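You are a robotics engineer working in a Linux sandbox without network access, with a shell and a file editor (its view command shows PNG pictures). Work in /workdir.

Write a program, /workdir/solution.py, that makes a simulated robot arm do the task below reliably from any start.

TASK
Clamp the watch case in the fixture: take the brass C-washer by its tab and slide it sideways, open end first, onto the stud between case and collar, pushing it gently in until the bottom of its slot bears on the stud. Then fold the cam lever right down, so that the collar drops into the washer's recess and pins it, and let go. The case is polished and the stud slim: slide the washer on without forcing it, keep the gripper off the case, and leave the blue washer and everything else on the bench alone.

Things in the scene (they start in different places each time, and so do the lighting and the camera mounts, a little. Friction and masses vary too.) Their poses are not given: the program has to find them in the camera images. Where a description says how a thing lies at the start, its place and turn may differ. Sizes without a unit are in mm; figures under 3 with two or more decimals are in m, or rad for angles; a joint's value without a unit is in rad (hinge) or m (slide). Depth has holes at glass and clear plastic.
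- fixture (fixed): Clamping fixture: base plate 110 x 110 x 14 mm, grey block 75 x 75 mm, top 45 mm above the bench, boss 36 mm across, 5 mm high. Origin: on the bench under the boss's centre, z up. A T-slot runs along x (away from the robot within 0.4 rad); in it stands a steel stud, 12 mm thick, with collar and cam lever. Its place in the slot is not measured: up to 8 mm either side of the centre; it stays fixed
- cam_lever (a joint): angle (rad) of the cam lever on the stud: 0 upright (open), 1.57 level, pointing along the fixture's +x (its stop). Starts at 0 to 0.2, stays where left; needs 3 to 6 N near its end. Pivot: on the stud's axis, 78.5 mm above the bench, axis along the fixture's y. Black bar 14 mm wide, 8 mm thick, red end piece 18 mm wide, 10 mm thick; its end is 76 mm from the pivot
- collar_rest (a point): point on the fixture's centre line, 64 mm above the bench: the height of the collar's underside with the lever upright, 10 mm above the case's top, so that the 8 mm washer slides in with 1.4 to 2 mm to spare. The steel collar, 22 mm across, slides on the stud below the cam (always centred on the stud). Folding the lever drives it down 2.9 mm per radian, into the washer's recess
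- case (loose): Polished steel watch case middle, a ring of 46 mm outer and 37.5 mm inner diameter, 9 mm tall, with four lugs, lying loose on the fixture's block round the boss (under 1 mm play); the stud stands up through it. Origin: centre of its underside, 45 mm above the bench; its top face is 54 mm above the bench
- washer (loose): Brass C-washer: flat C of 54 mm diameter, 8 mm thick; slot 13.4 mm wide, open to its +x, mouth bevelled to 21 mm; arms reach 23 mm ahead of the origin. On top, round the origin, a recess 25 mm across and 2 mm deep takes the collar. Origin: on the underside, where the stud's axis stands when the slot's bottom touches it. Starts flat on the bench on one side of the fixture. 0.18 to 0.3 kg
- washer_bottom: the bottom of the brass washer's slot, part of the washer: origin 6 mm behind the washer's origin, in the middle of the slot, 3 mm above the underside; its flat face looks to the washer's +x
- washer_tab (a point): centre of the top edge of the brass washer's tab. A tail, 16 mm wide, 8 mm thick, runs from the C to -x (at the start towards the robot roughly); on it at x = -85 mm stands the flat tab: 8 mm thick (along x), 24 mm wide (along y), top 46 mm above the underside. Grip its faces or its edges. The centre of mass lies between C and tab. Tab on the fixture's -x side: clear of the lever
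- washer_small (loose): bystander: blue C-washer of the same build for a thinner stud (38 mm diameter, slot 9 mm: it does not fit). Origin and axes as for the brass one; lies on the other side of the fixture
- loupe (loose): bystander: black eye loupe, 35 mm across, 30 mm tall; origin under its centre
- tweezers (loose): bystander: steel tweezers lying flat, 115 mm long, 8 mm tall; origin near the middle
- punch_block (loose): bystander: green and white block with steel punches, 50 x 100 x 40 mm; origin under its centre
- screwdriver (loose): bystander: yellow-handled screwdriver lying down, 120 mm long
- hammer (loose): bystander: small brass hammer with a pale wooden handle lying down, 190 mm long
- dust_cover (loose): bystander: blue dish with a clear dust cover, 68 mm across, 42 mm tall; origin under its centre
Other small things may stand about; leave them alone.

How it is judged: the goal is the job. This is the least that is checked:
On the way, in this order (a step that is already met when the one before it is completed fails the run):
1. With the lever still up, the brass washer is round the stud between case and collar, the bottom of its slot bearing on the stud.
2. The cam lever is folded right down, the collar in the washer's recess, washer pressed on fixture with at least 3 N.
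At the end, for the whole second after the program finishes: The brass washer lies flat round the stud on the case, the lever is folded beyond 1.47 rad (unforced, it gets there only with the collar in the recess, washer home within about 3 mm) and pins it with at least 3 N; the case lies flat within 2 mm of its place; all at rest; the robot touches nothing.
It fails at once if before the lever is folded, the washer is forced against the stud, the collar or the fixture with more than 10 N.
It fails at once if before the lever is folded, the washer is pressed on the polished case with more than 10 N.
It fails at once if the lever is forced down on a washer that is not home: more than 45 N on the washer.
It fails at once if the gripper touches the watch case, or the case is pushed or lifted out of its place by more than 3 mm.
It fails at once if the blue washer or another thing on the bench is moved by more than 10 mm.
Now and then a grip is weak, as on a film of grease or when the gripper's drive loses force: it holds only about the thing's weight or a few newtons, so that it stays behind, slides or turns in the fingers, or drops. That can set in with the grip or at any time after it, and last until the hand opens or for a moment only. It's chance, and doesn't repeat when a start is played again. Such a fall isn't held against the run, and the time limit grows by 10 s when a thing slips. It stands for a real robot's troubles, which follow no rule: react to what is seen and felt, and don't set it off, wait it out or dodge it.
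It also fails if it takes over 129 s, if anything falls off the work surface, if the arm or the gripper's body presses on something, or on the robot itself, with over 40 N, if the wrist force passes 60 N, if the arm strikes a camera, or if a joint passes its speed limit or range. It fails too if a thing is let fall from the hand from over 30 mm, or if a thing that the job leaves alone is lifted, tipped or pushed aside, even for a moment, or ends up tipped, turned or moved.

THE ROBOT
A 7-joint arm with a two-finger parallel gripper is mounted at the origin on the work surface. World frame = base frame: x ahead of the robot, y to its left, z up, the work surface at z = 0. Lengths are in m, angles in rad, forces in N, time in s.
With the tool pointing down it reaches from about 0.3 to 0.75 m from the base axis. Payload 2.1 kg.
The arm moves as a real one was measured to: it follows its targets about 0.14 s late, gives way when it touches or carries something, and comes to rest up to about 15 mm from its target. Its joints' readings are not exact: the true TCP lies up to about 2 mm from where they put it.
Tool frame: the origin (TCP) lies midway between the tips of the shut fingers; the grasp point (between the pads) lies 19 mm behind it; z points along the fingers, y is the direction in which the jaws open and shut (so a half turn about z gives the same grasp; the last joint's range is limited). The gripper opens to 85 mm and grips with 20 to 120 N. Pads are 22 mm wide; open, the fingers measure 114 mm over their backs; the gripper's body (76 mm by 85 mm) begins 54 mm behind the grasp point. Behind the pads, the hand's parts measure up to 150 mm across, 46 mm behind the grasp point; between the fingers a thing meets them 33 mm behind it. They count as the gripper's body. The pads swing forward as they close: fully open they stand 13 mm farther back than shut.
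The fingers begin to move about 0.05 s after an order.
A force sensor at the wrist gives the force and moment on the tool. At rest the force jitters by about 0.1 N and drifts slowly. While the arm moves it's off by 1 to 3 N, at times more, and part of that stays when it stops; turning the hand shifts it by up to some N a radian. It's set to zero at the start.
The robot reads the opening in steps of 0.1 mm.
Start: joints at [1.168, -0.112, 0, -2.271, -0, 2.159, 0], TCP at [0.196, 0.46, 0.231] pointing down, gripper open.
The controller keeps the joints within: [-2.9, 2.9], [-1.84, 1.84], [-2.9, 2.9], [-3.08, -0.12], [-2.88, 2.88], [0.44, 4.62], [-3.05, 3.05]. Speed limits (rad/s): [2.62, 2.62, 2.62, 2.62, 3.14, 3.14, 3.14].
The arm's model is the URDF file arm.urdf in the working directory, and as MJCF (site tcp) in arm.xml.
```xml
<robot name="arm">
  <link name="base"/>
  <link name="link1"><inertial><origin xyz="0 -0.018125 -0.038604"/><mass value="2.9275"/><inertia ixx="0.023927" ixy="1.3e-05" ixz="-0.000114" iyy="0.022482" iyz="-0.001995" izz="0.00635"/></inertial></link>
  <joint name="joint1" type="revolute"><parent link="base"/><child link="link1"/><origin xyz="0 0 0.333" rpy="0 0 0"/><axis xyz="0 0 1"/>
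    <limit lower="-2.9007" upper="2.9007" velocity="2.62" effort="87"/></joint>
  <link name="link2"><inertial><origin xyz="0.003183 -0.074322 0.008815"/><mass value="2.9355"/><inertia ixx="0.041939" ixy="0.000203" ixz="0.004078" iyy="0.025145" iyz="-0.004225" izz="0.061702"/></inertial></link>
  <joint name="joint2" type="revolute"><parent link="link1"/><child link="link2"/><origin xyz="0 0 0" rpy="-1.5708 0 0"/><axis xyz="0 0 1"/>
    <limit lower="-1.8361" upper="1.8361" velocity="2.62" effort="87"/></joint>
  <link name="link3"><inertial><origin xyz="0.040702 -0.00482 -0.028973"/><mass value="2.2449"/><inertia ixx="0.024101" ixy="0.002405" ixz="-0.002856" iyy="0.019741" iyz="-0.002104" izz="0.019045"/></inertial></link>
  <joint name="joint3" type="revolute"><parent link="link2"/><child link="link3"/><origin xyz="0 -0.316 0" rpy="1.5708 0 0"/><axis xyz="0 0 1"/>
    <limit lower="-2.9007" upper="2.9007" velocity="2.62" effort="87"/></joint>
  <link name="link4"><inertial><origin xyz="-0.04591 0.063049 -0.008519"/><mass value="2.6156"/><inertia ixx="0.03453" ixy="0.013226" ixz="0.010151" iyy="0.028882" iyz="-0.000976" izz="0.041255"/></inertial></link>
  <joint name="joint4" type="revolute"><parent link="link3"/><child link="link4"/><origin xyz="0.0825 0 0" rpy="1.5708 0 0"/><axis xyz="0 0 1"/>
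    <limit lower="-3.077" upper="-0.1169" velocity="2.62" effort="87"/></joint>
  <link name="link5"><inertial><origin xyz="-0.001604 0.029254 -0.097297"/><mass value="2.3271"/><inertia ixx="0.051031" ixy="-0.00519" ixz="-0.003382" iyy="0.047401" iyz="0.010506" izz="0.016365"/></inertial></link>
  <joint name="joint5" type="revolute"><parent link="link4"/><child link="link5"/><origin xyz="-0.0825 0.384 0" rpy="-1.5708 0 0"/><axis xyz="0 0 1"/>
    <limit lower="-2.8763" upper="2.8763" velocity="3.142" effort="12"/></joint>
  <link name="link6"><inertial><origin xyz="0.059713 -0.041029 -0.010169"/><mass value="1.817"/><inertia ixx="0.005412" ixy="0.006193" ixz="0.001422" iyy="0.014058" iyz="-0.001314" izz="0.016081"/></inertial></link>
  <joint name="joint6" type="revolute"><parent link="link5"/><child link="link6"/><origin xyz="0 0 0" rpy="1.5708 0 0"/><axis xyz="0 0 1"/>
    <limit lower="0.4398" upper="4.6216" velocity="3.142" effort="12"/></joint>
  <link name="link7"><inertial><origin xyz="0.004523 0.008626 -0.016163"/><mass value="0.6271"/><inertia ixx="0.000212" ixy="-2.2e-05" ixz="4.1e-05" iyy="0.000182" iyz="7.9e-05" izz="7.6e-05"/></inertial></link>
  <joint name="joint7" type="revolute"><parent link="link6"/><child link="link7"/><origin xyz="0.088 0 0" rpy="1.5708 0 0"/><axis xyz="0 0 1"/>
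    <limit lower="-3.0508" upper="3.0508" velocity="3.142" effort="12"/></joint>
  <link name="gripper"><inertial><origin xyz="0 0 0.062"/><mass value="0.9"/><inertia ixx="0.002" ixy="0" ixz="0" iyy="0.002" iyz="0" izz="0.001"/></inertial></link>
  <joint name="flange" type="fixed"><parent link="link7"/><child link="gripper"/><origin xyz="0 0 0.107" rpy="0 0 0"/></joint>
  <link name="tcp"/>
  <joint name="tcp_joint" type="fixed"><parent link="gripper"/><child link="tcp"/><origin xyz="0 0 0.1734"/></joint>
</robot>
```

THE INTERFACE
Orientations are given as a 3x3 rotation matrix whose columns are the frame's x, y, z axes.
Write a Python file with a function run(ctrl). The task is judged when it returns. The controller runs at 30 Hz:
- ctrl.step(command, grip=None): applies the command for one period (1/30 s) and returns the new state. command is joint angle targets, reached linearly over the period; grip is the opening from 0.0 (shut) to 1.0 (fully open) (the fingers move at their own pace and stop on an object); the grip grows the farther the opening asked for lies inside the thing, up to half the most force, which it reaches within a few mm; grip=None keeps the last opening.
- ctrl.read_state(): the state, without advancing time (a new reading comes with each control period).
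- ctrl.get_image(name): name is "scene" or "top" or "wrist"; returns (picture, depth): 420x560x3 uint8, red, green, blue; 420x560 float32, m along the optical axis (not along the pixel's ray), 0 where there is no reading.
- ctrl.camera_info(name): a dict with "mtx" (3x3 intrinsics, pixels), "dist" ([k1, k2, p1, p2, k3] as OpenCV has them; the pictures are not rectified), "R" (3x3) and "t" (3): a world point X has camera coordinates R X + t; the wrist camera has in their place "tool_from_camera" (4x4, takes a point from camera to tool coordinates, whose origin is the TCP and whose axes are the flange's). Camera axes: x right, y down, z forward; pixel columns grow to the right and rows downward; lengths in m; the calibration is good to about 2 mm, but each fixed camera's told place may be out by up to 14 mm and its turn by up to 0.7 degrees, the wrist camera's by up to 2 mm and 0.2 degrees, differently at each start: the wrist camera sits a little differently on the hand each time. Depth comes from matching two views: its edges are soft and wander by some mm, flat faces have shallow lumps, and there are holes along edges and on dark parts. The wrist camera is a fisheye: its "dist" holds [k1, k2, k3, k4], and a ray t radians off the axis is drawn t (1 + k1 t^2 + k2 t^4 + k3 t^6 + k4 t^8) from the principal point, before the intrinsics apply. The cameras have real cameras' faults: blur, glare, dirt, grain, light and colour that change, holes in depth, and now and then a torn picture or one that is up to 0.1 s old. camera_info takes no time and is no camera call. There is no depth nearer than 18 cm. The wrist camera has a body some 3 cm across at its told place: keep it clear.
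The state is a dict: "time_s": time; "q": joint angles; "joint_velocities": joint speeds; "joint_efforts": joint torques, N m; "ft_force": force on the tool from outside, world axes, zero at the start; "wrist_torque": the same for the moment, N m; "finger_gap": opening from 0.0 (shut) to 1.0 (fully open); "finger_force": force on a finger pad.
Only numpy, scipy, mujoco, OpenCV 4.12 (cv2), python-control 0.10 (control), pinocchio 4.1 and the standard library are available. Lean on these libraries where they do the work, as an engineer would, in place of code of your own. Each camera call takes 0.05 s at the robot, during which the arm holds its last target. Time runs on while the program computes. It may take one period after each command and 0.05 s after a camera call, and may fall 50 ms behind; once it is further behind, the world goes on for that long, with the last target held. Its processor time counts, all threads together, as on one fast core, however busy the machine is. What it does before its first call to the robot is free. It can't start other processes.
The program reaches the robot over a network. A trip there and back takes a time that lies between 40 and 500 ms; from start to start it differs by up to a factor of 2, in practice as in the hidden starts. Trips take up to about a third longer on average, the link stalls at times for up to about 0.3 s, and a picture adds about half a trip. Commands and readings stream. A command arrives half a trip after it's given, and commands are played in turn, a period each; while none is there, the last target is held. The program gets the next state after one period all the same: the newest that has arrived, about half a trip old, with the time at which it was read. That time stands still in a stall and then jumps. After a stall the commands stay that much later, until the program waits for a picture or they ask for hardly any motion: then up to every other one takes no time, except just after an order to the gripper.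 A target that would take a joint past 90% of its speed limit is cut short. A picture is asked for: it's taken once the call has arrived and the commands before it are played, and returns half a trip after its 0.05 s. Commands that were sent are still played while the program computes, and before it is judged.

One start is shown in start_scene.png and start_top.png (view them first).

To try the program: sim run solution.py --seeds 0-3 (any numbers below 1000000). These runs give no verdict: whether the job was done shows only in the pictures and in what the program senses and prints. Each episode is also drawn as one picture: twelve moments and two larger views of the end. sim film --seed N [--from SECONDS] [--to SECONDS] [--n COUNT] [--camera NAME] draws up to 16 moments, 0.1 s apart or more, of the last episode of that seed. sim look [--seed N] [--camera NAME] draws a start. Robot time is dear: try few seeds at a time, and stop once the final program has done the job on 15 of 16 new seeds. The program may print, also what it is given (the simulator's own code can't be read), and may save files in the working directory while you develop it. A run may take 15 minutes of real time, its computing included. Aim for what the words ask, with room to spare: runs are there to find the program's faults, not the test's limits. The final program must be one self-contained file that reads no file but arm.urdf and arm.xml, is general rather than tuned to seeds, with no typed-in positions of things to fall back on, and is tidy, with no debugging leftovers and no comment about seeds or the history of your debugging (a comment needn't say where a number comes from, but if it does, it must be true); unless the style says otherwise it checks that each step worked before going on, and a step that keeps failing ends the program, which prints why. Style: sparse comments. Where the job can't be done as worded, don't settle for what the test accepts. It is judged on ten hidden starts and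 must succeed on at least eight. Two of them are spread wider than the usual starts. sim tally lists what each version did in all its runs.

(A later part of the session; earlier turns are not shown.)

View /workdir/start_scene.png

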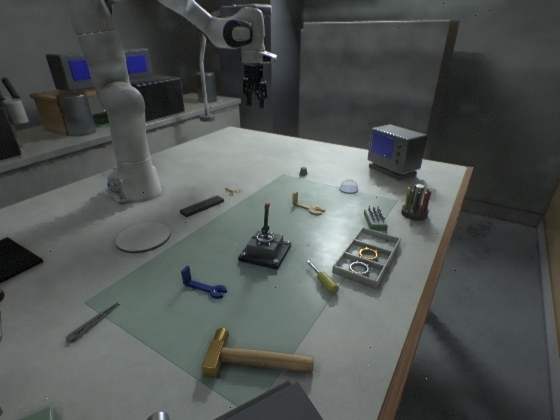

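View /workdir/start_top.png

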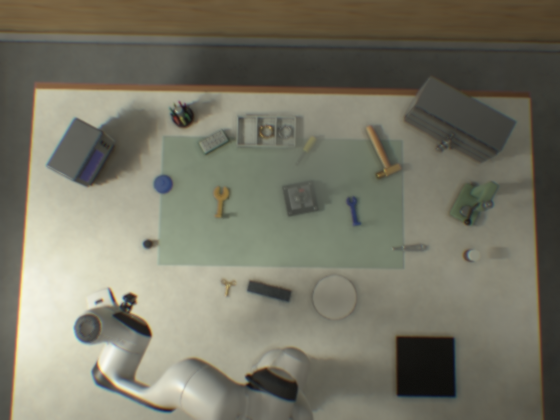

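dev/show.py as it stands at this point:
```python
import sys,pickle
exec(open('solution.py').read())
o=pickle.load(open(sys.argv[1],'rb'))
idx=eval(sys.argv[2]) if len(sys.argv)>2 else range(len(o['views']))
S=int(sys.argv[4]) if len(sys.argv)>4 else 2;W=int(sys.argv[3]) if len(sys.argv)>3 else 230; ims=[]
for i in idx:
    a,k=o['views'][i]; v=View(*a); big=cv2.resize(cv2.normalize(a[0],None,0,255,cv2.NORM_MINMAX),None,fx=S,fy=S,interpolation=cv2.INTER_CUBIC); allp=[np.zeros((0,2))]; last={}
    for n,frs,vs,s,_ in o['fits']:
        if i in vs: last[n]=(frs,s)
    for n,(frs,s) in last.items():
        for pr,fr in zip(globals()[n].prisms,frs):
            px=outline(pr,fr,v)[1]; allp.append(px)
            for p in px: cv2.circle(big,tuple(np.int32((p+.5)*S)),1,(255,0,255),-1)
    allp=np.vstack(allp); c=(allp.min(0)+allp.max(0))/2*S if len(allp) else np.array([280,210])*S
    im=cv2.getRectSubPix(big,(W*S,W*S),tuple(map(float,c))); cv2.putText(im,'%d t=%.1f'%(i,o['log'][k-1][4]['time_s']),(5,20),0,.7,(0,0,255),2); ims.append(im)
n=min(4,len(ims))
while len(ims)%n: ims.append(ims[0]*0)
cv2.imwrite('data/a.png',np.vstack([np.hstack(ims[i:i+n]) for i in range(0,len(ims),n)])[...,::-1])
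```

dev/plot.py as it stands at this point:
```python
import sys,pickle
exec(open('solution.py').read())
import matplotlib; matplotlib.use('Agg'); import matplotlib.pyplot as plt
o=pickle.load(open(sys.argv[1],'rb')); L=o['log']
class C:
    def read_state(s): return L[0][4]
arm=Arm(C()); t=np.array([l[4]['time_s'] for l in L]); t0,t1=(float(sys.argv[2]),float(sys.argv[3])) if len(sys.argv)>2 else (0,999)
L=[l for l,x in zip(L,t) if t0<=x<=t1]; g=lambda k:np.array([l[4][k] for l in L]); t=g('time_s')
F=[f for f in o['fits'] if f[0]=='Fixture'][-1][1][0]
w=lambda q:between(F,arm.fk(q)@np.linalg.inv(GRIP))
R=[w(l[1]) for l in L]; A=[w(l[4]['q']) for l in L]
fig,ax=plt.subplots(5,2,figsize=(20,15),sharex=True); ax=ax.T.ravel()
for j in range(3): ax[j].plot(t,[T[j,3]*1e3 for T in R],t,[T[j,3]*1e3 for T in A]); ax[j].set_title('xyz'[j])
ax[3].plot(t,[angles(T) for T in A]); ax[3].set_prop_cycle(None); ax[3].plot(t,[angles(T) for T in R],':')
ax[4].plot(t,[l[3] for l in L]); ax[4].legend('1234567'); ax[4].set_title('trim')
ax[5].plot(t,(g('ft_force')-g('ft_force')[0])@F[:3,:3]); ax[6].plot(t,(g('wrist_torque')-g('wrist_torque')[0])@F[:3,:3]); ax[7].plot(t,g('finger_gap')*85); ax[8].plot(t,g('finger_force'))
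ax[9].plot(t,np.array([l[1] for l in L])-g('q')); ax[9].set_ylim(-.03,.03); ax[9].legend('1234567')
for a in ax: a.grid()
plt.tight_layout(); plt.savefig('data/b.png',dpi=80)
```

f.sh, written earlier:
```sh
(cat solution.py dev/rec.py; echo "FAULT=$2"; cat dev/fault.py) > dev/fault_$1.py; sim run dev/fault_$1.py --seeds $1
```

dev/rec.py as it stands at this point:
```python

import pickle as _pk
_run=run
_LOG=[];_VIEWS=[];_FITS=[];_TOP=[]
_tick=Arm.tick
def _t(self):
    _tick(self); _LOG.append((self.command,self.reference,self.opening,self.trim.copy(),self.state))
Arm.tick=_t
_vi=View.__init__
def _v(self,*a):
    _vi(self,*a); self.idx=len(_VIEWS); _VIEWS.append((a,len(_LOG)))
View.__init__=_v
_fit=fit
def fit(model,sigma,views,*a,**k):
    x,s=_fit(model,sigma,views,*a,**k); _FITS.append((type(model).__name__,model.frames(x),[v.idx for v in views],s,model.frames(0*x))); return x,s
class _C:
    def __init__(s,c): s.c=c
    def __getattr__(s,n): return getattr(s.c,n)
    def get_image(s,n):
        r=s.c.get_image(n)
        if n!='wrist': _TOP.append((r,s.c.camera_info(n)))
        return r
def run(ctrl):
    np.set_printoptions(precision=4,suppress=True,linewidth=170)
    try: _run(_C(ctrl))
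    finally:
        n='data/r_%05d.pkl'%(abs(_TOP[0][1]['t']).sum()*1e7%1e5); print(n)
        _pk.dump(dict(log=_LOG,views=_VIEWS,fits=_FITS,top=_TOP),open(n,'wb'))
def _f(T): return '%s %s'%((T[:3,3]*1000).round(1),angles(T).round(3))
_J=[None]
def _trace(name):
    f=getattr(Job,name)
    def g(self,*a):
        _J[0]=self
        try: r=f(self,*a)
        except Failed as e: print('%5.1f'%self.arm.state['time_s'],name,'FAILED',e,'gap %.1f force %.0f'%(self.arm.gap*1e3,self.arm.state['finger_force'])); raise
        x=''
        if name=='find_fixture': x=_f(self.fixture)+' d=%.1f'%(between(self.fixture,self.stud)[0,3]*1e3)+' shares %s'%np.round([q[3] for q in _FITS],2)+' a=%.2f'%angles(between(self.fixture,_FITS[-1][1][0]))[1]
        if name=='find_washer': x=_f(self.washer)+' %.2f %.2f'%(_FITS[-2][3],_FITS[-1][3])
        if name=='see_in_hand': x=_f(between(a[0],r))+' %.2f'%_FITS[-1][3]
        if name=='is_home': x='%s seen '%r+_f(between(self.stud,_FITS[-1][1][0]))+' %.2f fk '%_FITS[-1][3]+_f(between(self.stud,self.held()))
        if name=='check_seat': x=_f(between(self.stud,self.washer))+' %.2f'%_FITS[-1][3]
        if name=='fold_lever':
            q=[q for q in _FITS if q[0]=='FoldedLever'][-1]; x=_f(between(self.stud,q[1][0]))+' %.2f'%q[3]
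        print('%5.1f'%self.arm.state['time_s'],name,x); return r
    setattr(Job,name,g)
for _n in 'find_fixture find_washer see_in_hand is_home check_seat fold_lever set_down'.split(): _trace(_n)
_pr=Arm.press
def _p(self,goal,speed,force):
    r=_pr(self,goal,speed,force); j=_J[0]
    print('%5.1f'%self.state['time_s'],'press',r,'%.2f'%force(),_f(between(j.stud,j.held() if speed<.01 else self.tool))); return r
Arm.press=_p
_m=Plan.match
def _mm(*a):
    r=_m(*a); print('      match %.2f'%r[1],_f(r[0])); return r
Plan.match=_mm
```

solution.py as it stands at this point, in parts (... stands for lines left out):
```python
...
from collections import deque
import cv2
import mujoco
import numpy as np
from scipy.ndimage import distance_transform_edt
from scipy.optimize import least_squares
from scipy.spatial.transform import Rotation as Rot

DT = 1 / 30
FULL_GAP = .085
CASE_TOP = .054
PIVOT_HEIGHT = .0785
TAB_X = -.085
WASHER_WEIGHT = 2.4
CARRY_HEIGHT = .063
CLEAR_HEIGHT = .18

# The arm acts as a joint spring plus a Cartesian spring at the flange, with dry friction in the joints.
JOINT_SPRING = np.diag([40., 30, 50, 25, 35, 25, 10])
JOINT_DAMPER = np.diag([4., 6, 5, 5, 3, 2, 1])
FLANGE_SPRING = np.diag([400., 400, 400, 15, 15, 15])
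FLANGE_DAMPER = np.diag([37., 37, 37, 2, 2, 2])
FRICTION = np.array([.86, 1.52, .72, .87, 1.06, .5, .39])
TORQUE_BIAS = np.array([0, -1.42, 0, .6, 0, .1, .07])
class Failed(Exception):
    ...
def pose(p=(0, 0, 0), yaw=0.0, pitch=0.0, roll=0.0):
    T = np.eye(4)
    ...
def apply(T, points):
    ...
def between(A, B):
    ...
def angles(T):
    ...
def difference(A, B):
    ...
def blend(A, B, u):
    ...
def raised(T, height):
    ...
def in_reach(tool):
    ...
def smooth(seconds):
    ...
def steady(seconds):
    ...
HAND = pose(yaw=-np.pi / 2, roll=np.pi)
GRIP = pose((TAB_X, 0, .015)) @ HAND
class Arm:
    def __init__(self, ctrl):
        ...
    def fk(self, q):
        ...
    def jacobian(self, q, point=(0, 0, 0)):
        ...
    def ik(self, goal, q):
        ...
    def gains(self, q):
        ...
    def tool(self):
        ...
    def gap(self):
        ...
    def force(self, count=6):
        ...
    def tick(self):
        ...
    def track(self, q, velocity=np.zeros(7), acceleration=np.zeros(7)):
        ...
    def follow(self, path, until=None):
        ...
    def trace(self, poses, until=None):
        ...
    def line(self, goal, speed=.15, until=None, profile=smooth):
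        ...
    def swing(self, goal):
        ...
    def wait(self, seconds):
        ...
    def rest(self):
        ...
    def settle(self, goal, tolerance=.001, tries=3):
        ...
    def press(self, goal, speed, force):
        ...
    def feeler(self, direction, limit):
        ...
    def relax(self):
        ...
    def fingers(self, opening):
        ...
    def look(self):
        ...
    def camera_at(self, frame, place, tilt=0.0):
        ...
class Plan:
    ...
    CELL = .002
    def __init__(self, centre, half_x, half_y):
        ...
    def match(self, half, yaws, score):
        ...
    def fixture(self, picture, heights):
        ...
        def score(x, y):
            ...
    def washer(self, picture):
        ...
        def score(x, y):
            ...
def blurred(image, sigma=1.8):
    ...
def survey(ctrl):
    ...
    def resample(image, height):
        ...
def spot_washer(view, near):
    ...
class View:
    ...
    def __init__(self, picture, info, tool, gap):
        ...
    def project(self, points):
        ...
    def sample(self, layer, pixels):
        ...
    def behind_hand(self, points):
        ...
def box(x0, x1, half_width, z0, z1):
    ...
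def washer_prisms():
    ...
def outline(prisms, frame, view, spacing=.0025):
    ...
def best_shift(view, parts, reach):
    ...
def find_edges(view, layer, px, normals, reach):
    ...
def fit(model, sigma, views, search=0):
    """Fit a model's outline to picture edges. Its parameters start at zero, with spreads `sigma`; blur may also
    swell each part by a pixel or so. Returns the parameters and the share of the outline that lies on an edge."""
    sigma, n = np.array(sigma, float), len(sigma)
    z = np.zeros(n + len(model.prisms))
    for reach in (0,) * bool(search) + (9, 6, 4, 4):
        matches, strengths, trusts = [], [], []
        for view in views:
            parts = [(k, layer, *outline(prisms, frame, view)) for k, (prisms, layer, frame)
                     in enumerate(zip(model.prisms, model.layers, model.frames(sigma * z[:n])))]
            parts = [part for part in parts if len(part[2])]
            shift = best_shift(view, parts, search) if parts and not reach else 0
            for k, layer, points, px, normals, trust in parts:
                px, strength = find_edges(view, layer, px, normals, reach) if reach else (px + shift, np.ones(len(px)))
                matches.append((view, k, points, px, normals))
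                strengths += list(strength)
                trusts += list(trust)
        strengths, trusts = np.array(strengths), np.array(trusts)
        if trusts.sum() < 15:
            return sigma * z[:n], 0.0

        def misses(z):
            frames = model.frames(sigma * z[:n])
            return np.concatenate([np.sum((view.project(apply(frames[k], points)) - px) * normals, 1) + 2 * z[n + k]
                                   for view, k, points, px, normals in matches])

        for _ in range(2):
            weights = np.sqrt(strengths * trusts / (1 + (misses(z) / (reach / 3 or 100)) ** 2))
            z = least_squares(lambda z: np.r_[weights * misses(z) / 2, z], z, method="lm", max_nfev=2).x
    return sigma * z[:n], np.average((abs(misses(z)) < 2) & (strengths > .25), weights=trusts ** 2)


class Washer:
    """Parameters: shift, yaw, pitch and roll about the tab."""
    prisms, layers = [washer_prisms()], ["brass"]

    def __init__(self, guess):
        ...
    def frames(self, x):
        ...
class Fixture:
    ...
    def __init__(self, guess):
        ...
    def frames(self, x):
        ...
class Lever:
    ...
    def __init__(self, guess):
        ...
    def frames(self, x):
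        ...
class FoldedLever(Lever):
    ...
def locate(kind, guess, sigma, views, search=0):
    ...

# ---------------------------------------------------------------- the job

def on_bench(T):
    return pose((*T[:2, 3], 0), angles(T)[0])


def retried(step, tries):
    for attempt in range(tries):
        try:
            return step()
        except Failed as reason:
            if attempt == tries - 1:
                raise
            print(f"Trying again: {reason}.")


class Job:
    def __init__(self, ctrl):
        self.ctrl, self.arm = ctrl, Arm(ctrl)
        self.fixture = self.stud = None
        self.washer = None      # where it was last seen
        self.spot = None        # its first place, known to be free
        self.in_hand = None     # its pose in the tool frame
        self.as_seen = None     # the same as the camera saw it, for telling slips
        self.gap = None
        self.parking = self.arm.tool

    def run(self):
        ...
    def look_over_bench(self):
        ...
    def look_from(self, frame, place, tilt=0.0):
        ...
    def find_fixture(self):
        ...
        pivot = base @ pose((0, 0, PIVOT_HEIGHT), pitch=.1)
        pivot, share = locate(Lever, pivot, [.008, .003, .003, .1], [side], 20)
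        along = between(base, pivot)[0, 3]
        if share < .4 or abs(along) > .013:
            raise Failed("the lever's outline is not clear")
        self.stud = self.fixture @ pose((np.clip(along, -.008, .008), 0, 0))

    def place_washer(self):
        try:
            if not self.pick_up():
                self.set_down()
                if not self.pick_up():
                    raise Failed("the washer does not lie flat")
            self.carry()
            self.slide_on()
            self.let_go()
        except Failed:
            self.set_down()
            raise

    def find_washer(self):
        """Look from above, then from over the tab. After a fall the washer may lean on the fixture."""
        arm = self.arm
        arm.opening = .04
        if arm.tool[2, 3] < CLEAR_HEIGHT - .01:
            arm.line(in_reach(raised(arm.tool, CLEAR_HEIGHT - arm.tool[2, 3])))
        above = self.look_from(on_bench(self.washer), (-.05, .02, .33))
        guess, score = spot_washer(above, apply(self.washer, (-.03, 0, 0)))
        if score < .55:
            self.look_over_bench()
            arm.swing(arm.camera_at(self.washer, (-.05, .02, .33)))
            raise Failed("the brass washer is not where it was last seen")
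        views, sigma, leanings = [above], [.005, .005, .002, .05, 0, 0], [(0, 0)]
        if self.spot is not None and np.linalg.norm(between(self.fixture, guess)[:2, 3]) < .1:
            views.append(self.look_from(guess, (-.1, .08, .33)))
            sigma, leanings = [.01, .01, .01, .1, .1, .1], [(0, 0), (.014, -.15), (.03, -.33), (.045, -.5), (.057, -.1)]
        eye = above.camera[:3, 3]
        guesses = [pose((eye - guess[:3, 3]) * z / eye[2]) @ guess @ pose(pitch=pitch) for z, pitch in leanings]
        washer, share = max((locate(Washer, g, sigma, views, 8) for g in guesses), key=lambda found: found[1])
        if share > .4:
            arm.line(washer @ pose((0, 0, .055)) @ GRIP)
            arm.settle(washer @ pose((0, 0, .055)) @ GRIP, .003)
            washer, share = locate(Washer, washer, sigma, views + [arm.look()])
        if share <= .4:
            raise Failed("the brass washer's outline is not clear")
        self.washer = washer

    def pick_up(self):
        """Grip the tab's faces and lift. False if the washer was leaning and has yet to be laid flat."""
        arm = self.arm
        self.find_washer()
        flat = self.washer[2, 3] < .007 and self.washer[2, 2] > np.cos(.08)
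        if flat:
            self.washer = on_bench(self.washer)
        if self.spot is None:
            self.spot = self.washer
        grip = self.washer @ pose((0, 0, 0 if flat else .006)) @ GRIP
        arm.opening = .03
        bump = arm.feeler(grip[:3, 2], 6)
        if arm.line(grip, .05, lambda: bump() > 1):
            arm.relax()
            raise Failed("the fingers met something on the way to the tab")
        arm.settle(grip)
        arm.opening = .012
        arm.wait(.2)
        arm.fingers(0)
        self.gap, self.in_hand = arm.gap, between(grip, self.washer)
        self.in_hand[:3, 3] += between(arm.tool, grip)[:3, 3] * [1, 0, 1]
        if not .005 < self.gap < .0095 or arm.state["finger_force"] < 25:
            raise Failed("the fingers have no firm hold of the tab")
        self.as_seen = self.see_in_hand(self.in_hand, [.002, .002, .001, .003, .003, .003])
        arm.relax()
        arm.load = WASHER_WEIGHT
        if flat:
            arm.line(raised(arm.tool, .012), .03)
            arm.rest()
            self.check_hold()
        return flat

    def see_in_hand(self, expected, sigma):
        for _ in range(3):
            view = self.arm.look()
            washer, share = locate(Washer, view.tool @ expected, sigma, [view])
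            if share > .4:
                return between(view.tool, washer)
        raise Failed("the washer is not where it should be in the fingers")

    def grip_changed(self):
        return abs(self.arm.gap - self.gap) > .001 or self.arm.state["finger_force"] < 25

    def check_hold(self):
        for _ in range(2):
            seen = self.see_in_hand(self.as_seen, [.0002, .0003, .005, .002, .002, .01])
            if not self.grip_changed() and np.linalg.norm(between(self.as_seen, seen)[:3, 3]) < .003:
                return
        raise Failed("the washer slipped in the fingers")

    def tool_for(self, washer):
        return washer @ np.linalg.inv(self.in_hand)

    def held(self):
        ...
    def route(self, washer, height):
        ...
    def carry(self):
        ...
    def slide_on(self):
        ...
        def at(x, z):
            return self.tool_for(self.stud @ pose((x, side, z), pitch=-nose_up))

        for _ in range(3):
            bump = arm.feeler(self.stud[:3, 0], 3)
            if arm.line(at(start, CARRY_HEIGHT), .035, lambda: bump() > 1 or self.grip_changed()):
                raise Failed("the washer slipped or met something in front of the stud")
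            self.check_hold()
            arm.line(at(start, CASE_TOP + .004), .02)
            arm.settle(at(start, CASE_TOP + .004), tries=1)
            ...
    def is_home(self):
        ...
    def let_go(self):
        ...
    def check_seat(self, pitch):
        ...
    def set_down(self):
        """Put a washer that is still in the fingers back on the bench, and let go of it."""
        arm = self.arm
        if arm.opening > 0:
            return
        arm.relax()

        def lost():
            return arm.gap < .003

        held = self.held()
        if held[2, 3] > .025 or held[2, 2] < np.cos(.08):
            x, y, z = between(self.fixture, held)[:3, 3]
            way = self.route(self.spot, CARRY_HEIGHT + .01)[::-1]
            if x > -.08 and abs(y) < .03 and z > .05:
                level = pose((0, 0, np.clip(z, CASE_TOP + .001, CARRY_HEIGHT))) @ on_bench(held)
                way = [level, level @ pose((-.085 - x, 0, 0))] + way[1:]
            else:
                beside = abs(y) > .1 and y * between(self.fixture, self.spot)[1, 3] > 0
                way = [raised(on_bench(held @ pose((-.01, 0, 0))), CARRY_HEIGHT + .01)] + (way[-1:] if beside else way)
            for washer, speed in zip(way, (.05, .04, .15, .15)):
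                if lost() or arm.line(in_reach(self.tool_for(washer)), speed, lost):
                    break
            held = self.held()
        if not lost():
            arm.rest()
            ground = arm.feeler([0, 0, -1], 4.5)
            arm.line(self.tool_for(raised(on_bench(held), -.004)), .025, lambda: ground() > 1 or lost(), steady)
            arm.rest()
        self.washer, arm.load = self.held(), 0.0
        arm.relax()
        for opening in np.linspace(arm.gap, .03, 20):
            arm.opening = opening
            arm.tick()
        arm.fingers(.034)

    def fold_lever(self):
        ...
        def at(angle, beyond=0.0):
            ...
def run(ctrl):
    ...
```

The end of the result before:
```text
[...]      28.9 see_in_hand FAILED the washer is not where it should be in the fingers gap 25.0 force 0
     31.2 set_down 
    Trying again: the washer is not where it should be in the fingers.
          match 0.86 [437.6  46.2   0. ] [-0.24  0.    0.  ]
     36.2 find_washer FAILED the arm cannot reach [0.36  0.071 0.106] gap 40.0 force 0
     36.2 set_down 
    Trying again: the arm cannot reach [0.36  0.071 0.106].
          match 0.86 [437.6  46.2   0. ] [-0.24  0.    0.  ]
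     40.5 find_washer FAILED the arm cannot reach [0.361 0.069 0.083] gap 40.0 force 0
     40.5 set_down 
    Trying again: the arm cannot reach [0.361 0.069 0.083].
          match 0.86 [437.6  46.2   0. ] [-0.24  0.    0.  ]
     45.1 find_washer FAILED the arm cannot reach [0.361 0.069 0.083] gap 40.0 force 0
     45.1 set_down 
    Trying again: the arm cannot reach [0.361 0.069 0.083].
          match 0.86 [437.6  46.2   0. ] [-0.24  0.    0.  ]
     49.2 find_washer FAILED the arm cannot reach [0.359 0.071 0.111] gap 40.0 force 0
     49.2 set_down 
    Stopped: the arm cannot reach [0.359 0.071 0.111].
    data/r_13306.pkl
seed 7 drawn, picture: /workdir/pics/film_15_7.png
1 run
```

```bash
cd /workdir; python dev/show.py data/r_13306.pkl "range(7,15)"; python dev/plot.py data/r_60887.pkl 18 42; sim film --seed 7 --from 26.5 --to 36 --n 8
```

View /workdir/data/a.png

View /workdir/pics/film_15_7.png

```text
picture: /workdir/pics/part_1_7.png
```

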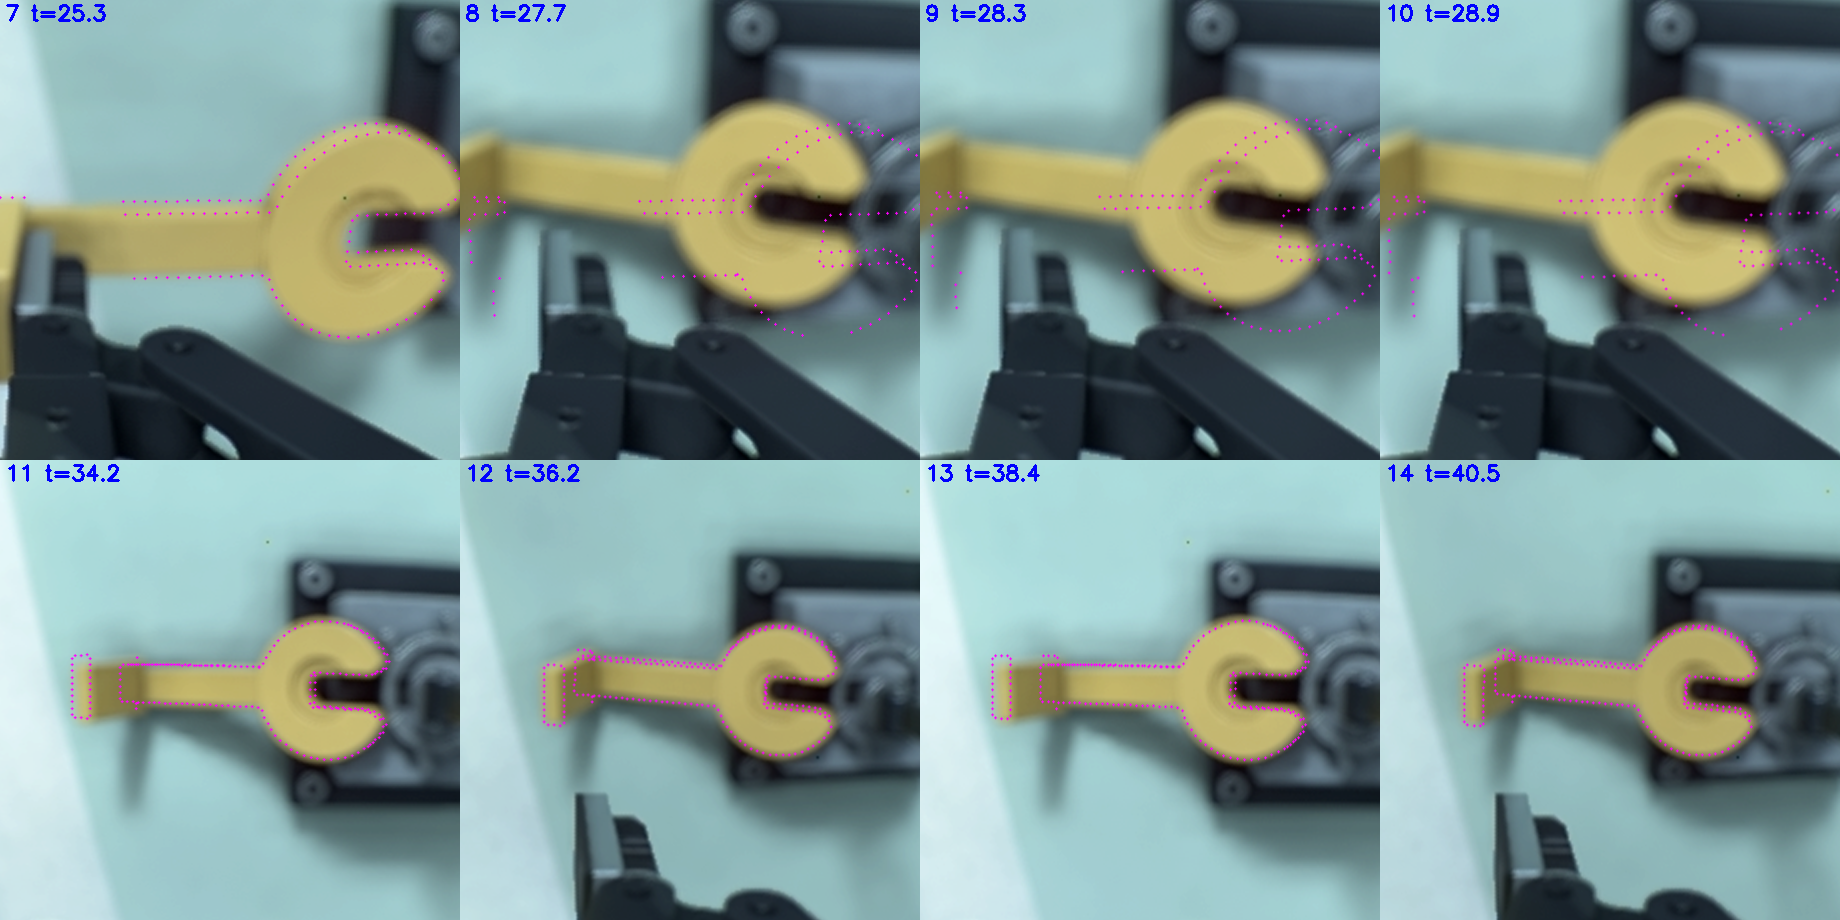

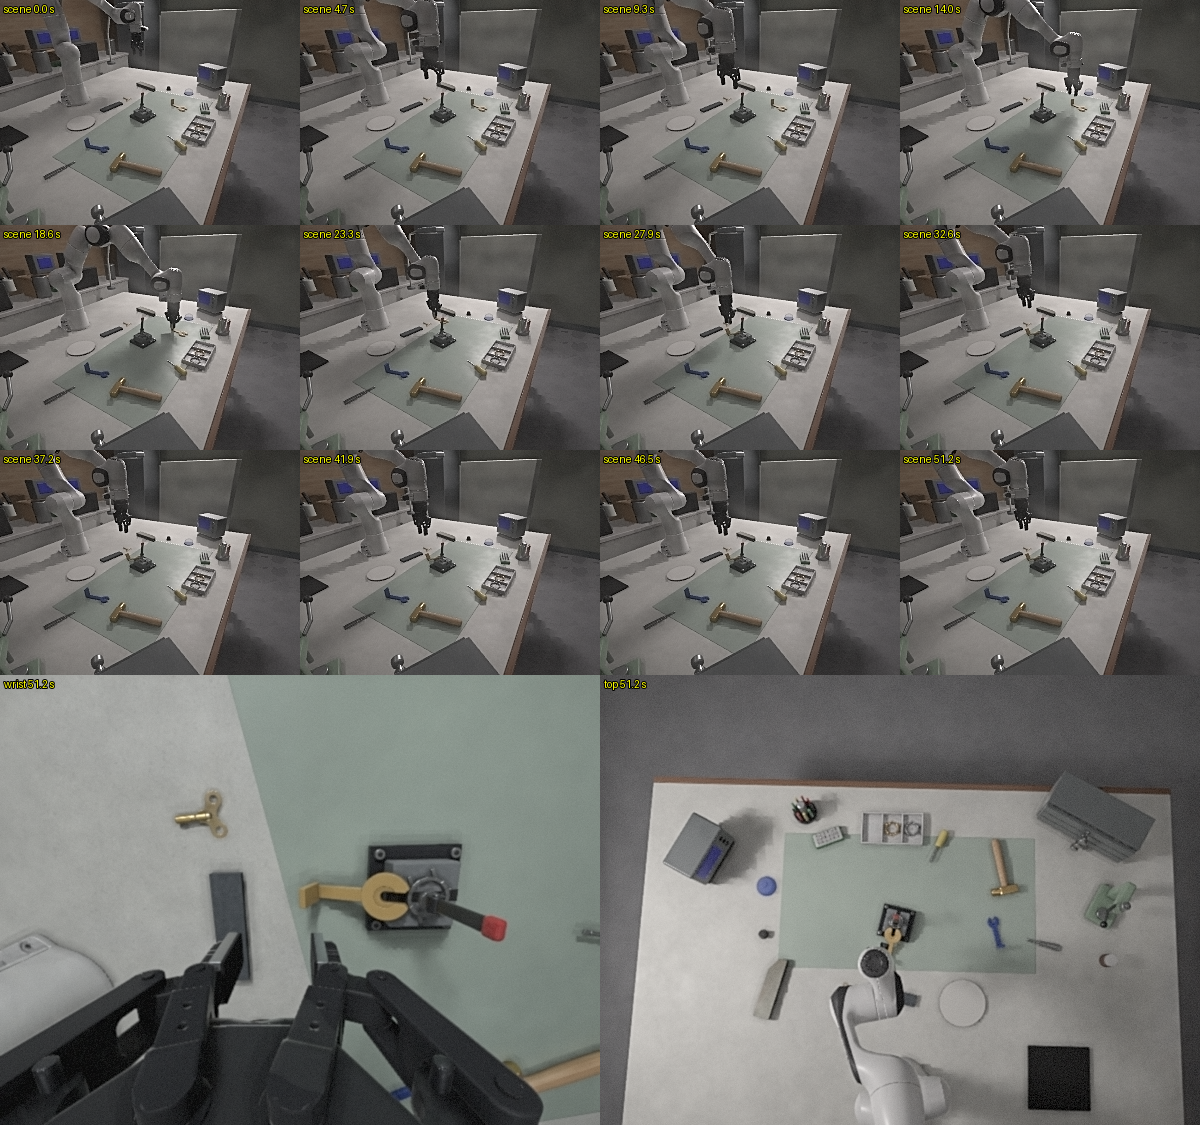

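```bash
cd /workdir; python - <<'E'
s=open('solution.py').read()
def rep(a,b,n=1):
    global s
    assert s.count(a)==n,a
    s=s.replace(a,b)
def section(a,b,new):
    global s
    i=s.index(a); j=s.index(b,i) if b else len(s); s=s[:i]+new+s[j:]
rep('''def retried(''','''def leans(washer):
    return washer[2, 3] > .007 or washer[2, 2] < np.cos(.08)


def retried(''')
section("    def place_washer","    def see_in_hand",'''    def place_washer(self):
        try:
            view = self.find_washer()
            if leans(self.washer):
                self.lay_flat()
                view = self.find_washer()
            self.pick_up(view)
            self.carry()
            self.slide_on()
            self.let_go()
        except Failed:
            self.set_down()
            raise

    def find_washer(self):
        """Look from above. After a fall the washer may lean on the fixture, which takes a second view."""
        arm = self.arm
        if arm.tool[2, 3] < CLEAR_HEIGHT - .01:
            arm.line(in_reach(raised(arm.tool, CLEAR_HEIGHT - arm.tool[2, 3])))
        arm.opening = .04
        above = self.look_from(on_bench(self.washer), (-.05, .02, .33))
        guess, score = spot_washer(above, apply(self.washer, (-.03, 0, 0)))
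        if score < .55:
            self.look_over_bench()
            arm.swing(arm.camera_at(self.washer, (-.05, .02, .33)))
            raise Failed("the brass washer is not where it was last seen")
        views, sigma, leanings = [above], [.005, .005, .002, .05, 0, 0], [(0, 0)]
        if self.spot is not None and np.linalg.norm(between(self.fixture, guess)[:2, 3]) < .1:
            views.append(self.look_from(guess, (-.06, .1, .33)))
            sigma, leanings = [.01, .01, .01, .1, .1, .1], [(0, 0), (.012, -.14), (.026, -.3), (.04, -.47), (.057, -.1)]
        eye = above.camera[:3, 3]
        guesses = [pose((eye - guess[:3, 3]) * z / eye[2]) @ guess @ pose(pitch=pitch) for z, pitch in leanings]
        washer, share = max((locate(Washer, g, sigma, views, 8) for g in guesses), key=lambda found: found[1])
        if share < .4:
            raise Failed("the brass washer's outline is not clear")
        self.washer = washer
        if self.spot is None:
            self.spot = on_bench(washer)
        return above

    def grasp(self, grip, thickness):
        arm = self.arm
        bump = arm.feeler(grip[:3, 2], 6)
        arm.opening = thickness + .024
        if arm.line(grip, .05, lambda: bump() > 1):
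            arm.relax()
            raise Failed("the fingers met something on the way to the tab")
        arm.settle(grip)
        arm.opening = thickness + .004
        arm.wait(.2)
        arm.fingers(0)
        arm.relax()
        self.gap, self.in_hand = arm.gap, between(grip, self.washer)
        # The jaws centre the tab along the tool's y; in x and z the arm's own error remains.
        self.in_hand[:3, 3] += between(arm.tool, grip)[:3, 3] * [1, 0, 1]
        if abs(self.gap - thickness) > .003 or arm.state["finger_force"] < FIRM_GRIP:
            raise Failed("the fingers have no firm hold of the tab")

    def lay_flat(self):
        """Take a leaning washer by the tab's edges, which an upright hand can do at any tilt, and put it back."""
        arm = self.arm
        grip = self.washer @ pose((TAB_X, 0, .032), pitch=-angles(self.washer)[1]) @ pose((0, 0, -.015), roll=np.pi)
        arm.line(in_reach(raised(grip, CLEAR_HEIGHT - grip[2, 3])))
        arm.line(raised(grip, .045))
        arm.rest()
        self.grasp(grip, TAB_WIDTH)
        arm.load = WASHER_WEIGHT
        self.set_down()

    def pick_up(self, first_view):
        """Grip the tab's faces, so that the pads set the washer's pitch and yaw, and try the hold."""
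        arm = self.arm
        if leans(self.washer):
            raise Failed("the washer does not lie flat")
        hover = raised(on_bench(self.washer), .055) @ GRIP
        arm.line(hover)
        arm.settle(hover, .003)
        washer, share = locate(Washer, on_bench(self.washer), [.005, .005, .002, .05, 0, 0], [first_view, arm.look()])
        if share < .4:
            raise Failed("the brass washer's outline is not clear")
        self.washer = on_bench(washer)
        self.grasp(self.washer @ GRIP, TAB_THICKNESS)
        self.as_seen = self.see_in_hand(self.in_hand, [.002, .002, .001, .003, .003, .003])
        arm.load = WASHER_WEIGHT
        arm.line(raised(arm.tool, .012), .03)
        arm.rest()
        self.check_hold()

''')
rep("TAB_X = -.085\n","TAB_X, TAB_THICKNESS, TAB_WIDTH = -.085, .008, .024\nFIRM_GRIP = 25\n")
rep('self.arm.state["finger_force"] < 25','self.arm.state["finger_force"] < FIRM_GRIP')
rep('''        for _ in range(2):
            seen = self.see_in_hand(self.as_seen, [.0002, .0003, .005, .002, .002, .01])
            if not self.grip_changed() and np.linalg.norm(between(self.as_seen, seen)[:3, 3]) < .003:
''','''        for _ in range(2):
            if self.grip_changed():
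                break
            seen = self.see_in_hand(self.as_seen, [.0002, .0003, .005, .002, .002, .01])
            if np.linalg.norm(between(self.as_seen, seen)[:3, 3]) < .0035:
''')
rep("held @ pose((-.01, 0, 0))","held @ pose((-.015, 0, 0))")
rep('''np.linspace(arm.gap, .03, 20)''','''np.linspace(arm.gap, self.gap + .022, 20)''')
rep('''            arm.tick()
        arm.fingers(.034)''','''            arm.tick()
        arm.fingers(self.gap + .026)''')
rep("        self.gap = None\n","        self.gap = None         # the opening at which the fingers took hold\n")
rep("arm.line(at(start, CASE_TOP + .004), .02)\n            arm.settle(at(start, CASE_TOP + .004), tries=1)","arm.line(at(start, CASE_TOP + .005), .02)\n            arm.settle(at(start, CASE_TOP + .005), tries=1)")
open('solution.py','w').write(s)
E
sed -i "s/x=_f(self.washer)+' %.2f %.2f'%(_FITS\[-2\]\[3\],_FITS\[-1\]\[3\])/x=_f(self.washer)+' %s'%np.round([q[3] for q in _FITS[-5:] if q[0]=='Washer'],2)/; s/set_down'.split/set_down grasp'.split/" dev/rec.py
bash dev/f.sh 7 "('slide_on',1.5,25,.8)"; bash dev/f.sh 8 "('carry',1.0,7.9,None)"; bash dev/f.sh 9 "('slide_on',7.2,9.5,None)"
```

```text
seed 7: ran (110.67 s, 0.95 s of it while the program computed)
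  peaks (forces smoothed over 0.04 s; joint_speed as a share of its limit): {'wrist_N': 17.53, 'joint_speed': 0.4}
  printed:
          match 0.92 [512.  32.   0.] [-0.2  0.   0. ]
          match 0.97 [648. 234.   0.] [-0.24  0.    0.  ]
      9.1 find_fixture [506.6  34.4   0. ] [-0.218  0.     0.   ] d=-4.3 shares [0.89 0.87 0.67 0.83] a=0.14
          match 0.97 [646. 234.   0.] [-0.24  0.    0.  ]
     12.3 find_washer [675.8 225.4  -0.4] [-0.289  0.     0.   ] [0.97]
     17.5 grasp 
     18.1 see_in_hand [ 0.9  0.9 -0.2] [0.001 0.    0.   ] 0.94
     19.9 see_in_hand [-0.  -0.1 -0.3] [-0.     0.    -0.002] 0.89
     24.9 see_in_hand [ 0.1  0.5 -0.3] [ 0.001 -0.     0.006] 0.72
     28.5 see_in_hand FAILED the washer is not where it should be in the fingers gap 25.0 force 0
     30.8 set_down 
    Trying again: the washer is not where it should be in the fingers.
          match 0.86 [439.5  45.7   0. ] [-0.24  0.    0.  ]
     35.8 find_washer [466.2  42.7  41.9] [-0.198 -0.503 -0.054] [0.81 0.83 0.84 0.84 0.72]
     44.3 grasp 
     56.9 set_down 
          match 0.98 [639. 232.   0.] [-0.24  0.    0.  ]
     62.4 find_washer [669.2 224.9  -0.4] [-0.261  0.     0.   ] [0.83 0.84 0.84 0.72 0.95]
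     67.6 grasp 
     68.2 see_in_hand [ 1.1  1.1 -0.2] [0. 0. 0.] 0.93
     70.0 see_in_hand [-0.1 -0.3 -0.7] [-0.     0.    -0.005] 0.91
     76.3 see_in_hand [ 0.   0.4 -0.6] [ 0.001 -0.     0.005] 0.75
     78.7 see_in_hand [ 0.   0.3 -0.9] [ 0.    -0.     0.005] 0.76
     82.5 press True 1.29 [-32.5   0.6  53.6] [ 0.    -0.015  0.002]
     90.1 press True 1.49 [-0.6 -0.2 54.2] [ 0.003  0.001 -0.005]
     90.7 is_home True seen [-1.1  2.2 55. ] [ 0.009 -0.006 -0.004] 0.67 fk [-0.6 -0.2 54.2] [ 0.003  0.001 -0.005]
     96.1 check_seat [ 0.3  0.7 56.1] [-0.024 -0.113  0.002] 0.74
    104.7 press True 1.34 [63.6  0.1 81.8] [-1.571 -0.004 -2.941]
    109.0 check_seat [ 2.1 -0.1 53.5] [-0.027  0.001 -0.   ] 0.72
    109.0 fold_lever [ 2.3 -0.3 79. ] [-0.     0.093 -0.   ] 0.92
    The washer is home and the lever is down.
    data/r_13306.pkl
seed 7 drawn, picture: /workdir/pics/film_16_7.png
1 run
seed 8: ran (73.88 s, 0.8 s of it while the program computed)
  peaks (forces smoothed over 0.04 s; joint_speed as a share of its limit): {'wrist_N': 15.41, 'joint_speed': 0.43}
  printed:
          match 0.89 [644.   6.   0.] [0.2 0.  0. ]
          match 0.99 [ 502. -288.    0.] [-0.24  0.    0.  ]
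      8.0 find_fixture [644.   13.9   0. ] [0.228 0.    0.   ] d=7.0 shares [0.85 0.84 0.63 0.81] a=0.10
          match 0.98 [ 500. -284.    0.] [-0.24  0.    0.  ]
     11.0 find_washer [ 530.5 -291.3   -0.7] [-0.252  0.     0.   ] [0.97]
     15.9 grasp 
     16.3 see_in_hand [ 0.2  0.5 -0.2] [0. 0. 0.] 0.85
     18.1 see_in_hand [ 0.   0.1 -0.5] [-0.    -0.     0.002] 0.86
     26.9 set_down 
    Trying again: the washer slipped on the way.
          match 0.98 [ 500.6 -286.6    0. ] [-0.24  0.    0.  ]
     30.1 find_washer [ 530.  -293.5   -0.7] [-0.259  0.     0.   ] [0.97 0.94 0.85 0.86 0.99]
     35.0 grasp 
     35.4 see_in_hand [ 0.3  0.7 -0.1] [0. 0. 0.] 0.85
     37.0 see_in_hand [ 0.   0.  -0.7] [-0.    -0.     0.002] 0.88
     40.8 see_in_hand [0.1 0.5 0.1] [ 0.001 -0.     0.006] 0.78
     43.3 see_in_hand [ 0.   0.3 -0.5] [ 0.    -0.     0.006] 0.74
     47.1 press True 1.21 [-32.6  -0.6  53.8] [ 0.001 -0.015 -0.002]
     54.5 press True 1.08 [-0.3 -0.3 54.3] [-0.001  0.003  0.002]
     54.9 is_home True seen [-0.6  1.  54.4] [0.002 0.002 0.003] 0.62 fk [-0.3 -0.3 54.3] [-0.001  0.003  0.002]
     60.0 check_seat [ 0.7 -0.5 55.3] [-0.018 -0.104  0.002] 0.75
     68.6 press True 1.19 [63.3  0.2 81.8] [-1.57   0.002 -2.945]
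     72.4 check_seat [ 1.1 -0.8 53.3] [-0.029  0.004  0.   ] 0.67
     72.4 fold_lever [ 1.1  1.6 78.1] [0.   0.04 0.  ] 0.76
    The washer is home and the lever is down.
    data/r_39265.pkl
seed 8 drawn, picture: /workdir/pics/film_17_8.png
1 run
seed 9: ran (54.8 s, 0.65 s of it while the program computed)
  peaks (forces smoothed over 0.04 s; joint_speed as a share of its limit): {'wrist_N': 16.5, 'joint_speed': 0.52}
  printed:
          match 0.91 [ 538. -148.    0.] [0.2 0.  0. ]
          match 0.98 [ 588. -282.    0.] [-0.36  0.    0.  ]
      8.1 find_fixture [ 525.8 -153.1    0. ] [0.222 0.    0.   ] d=-3.1 shares [0.9  0.85 0.6  0.81] a=0.13
          match 0.97 [ 576. -290.    0.] [-0.36  0.    0.  ]
     10.4 find_washer [ 605.  -301.1   -0.6] [-0.398  0.     0.   ] [0.97]
     15.3 grasp 
     15.8 see_in_hand [1.1 0.3 0.3] [-0. -0.  0.] 0.86
     17.5 see_in_hand [0.1 0.2 0.2] [ 0.    -0.     0.004] 0.88
     21.7 see_in_hand [0.2 0.9 1.2] [ 0.001 -0.001  0.013] 0.77
     24.0 see_in_hand [ 0.1  0.5 -0. ] [ 0.    -0.     0.008] 0.81
     27.8 press True 1.36 [-32.8  -0.9  53.3] [-0.001 -0.014 -0.003]
     35.1 press True 1.10 [-3.4 -0.7 57. ] [-0.003 -0.007  0.004]
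     35.5 is_home True seen [-0.8  1.6 57.9] [-0.01  -0.022  0.004] 0.72 fk [-3.4 -0.7 57. ] [-0.003 -0.007  0.004]
     40.8 check_seat [ 0.7 -0.4 56.4] [-0.027 -0.115  0.003] 0.75
     49.2 press True 1.24 [63.   0.3 81.8] [-1.57   0.006 -2.94 ]
     53.3 check_seat [ 1.7 -0.7 53.5] [-0.024  0.003 -0.   ] 0.73
     53.3 fold_lever [ 1.3 -0.1 78.9] [0.    0.093 0.   ] 0.77
    The washer is home and the lever is down.
    data/r_15422.pkl
seed 9 drawn, picture: /workdir/pics/film_18_9.png
1 run
```

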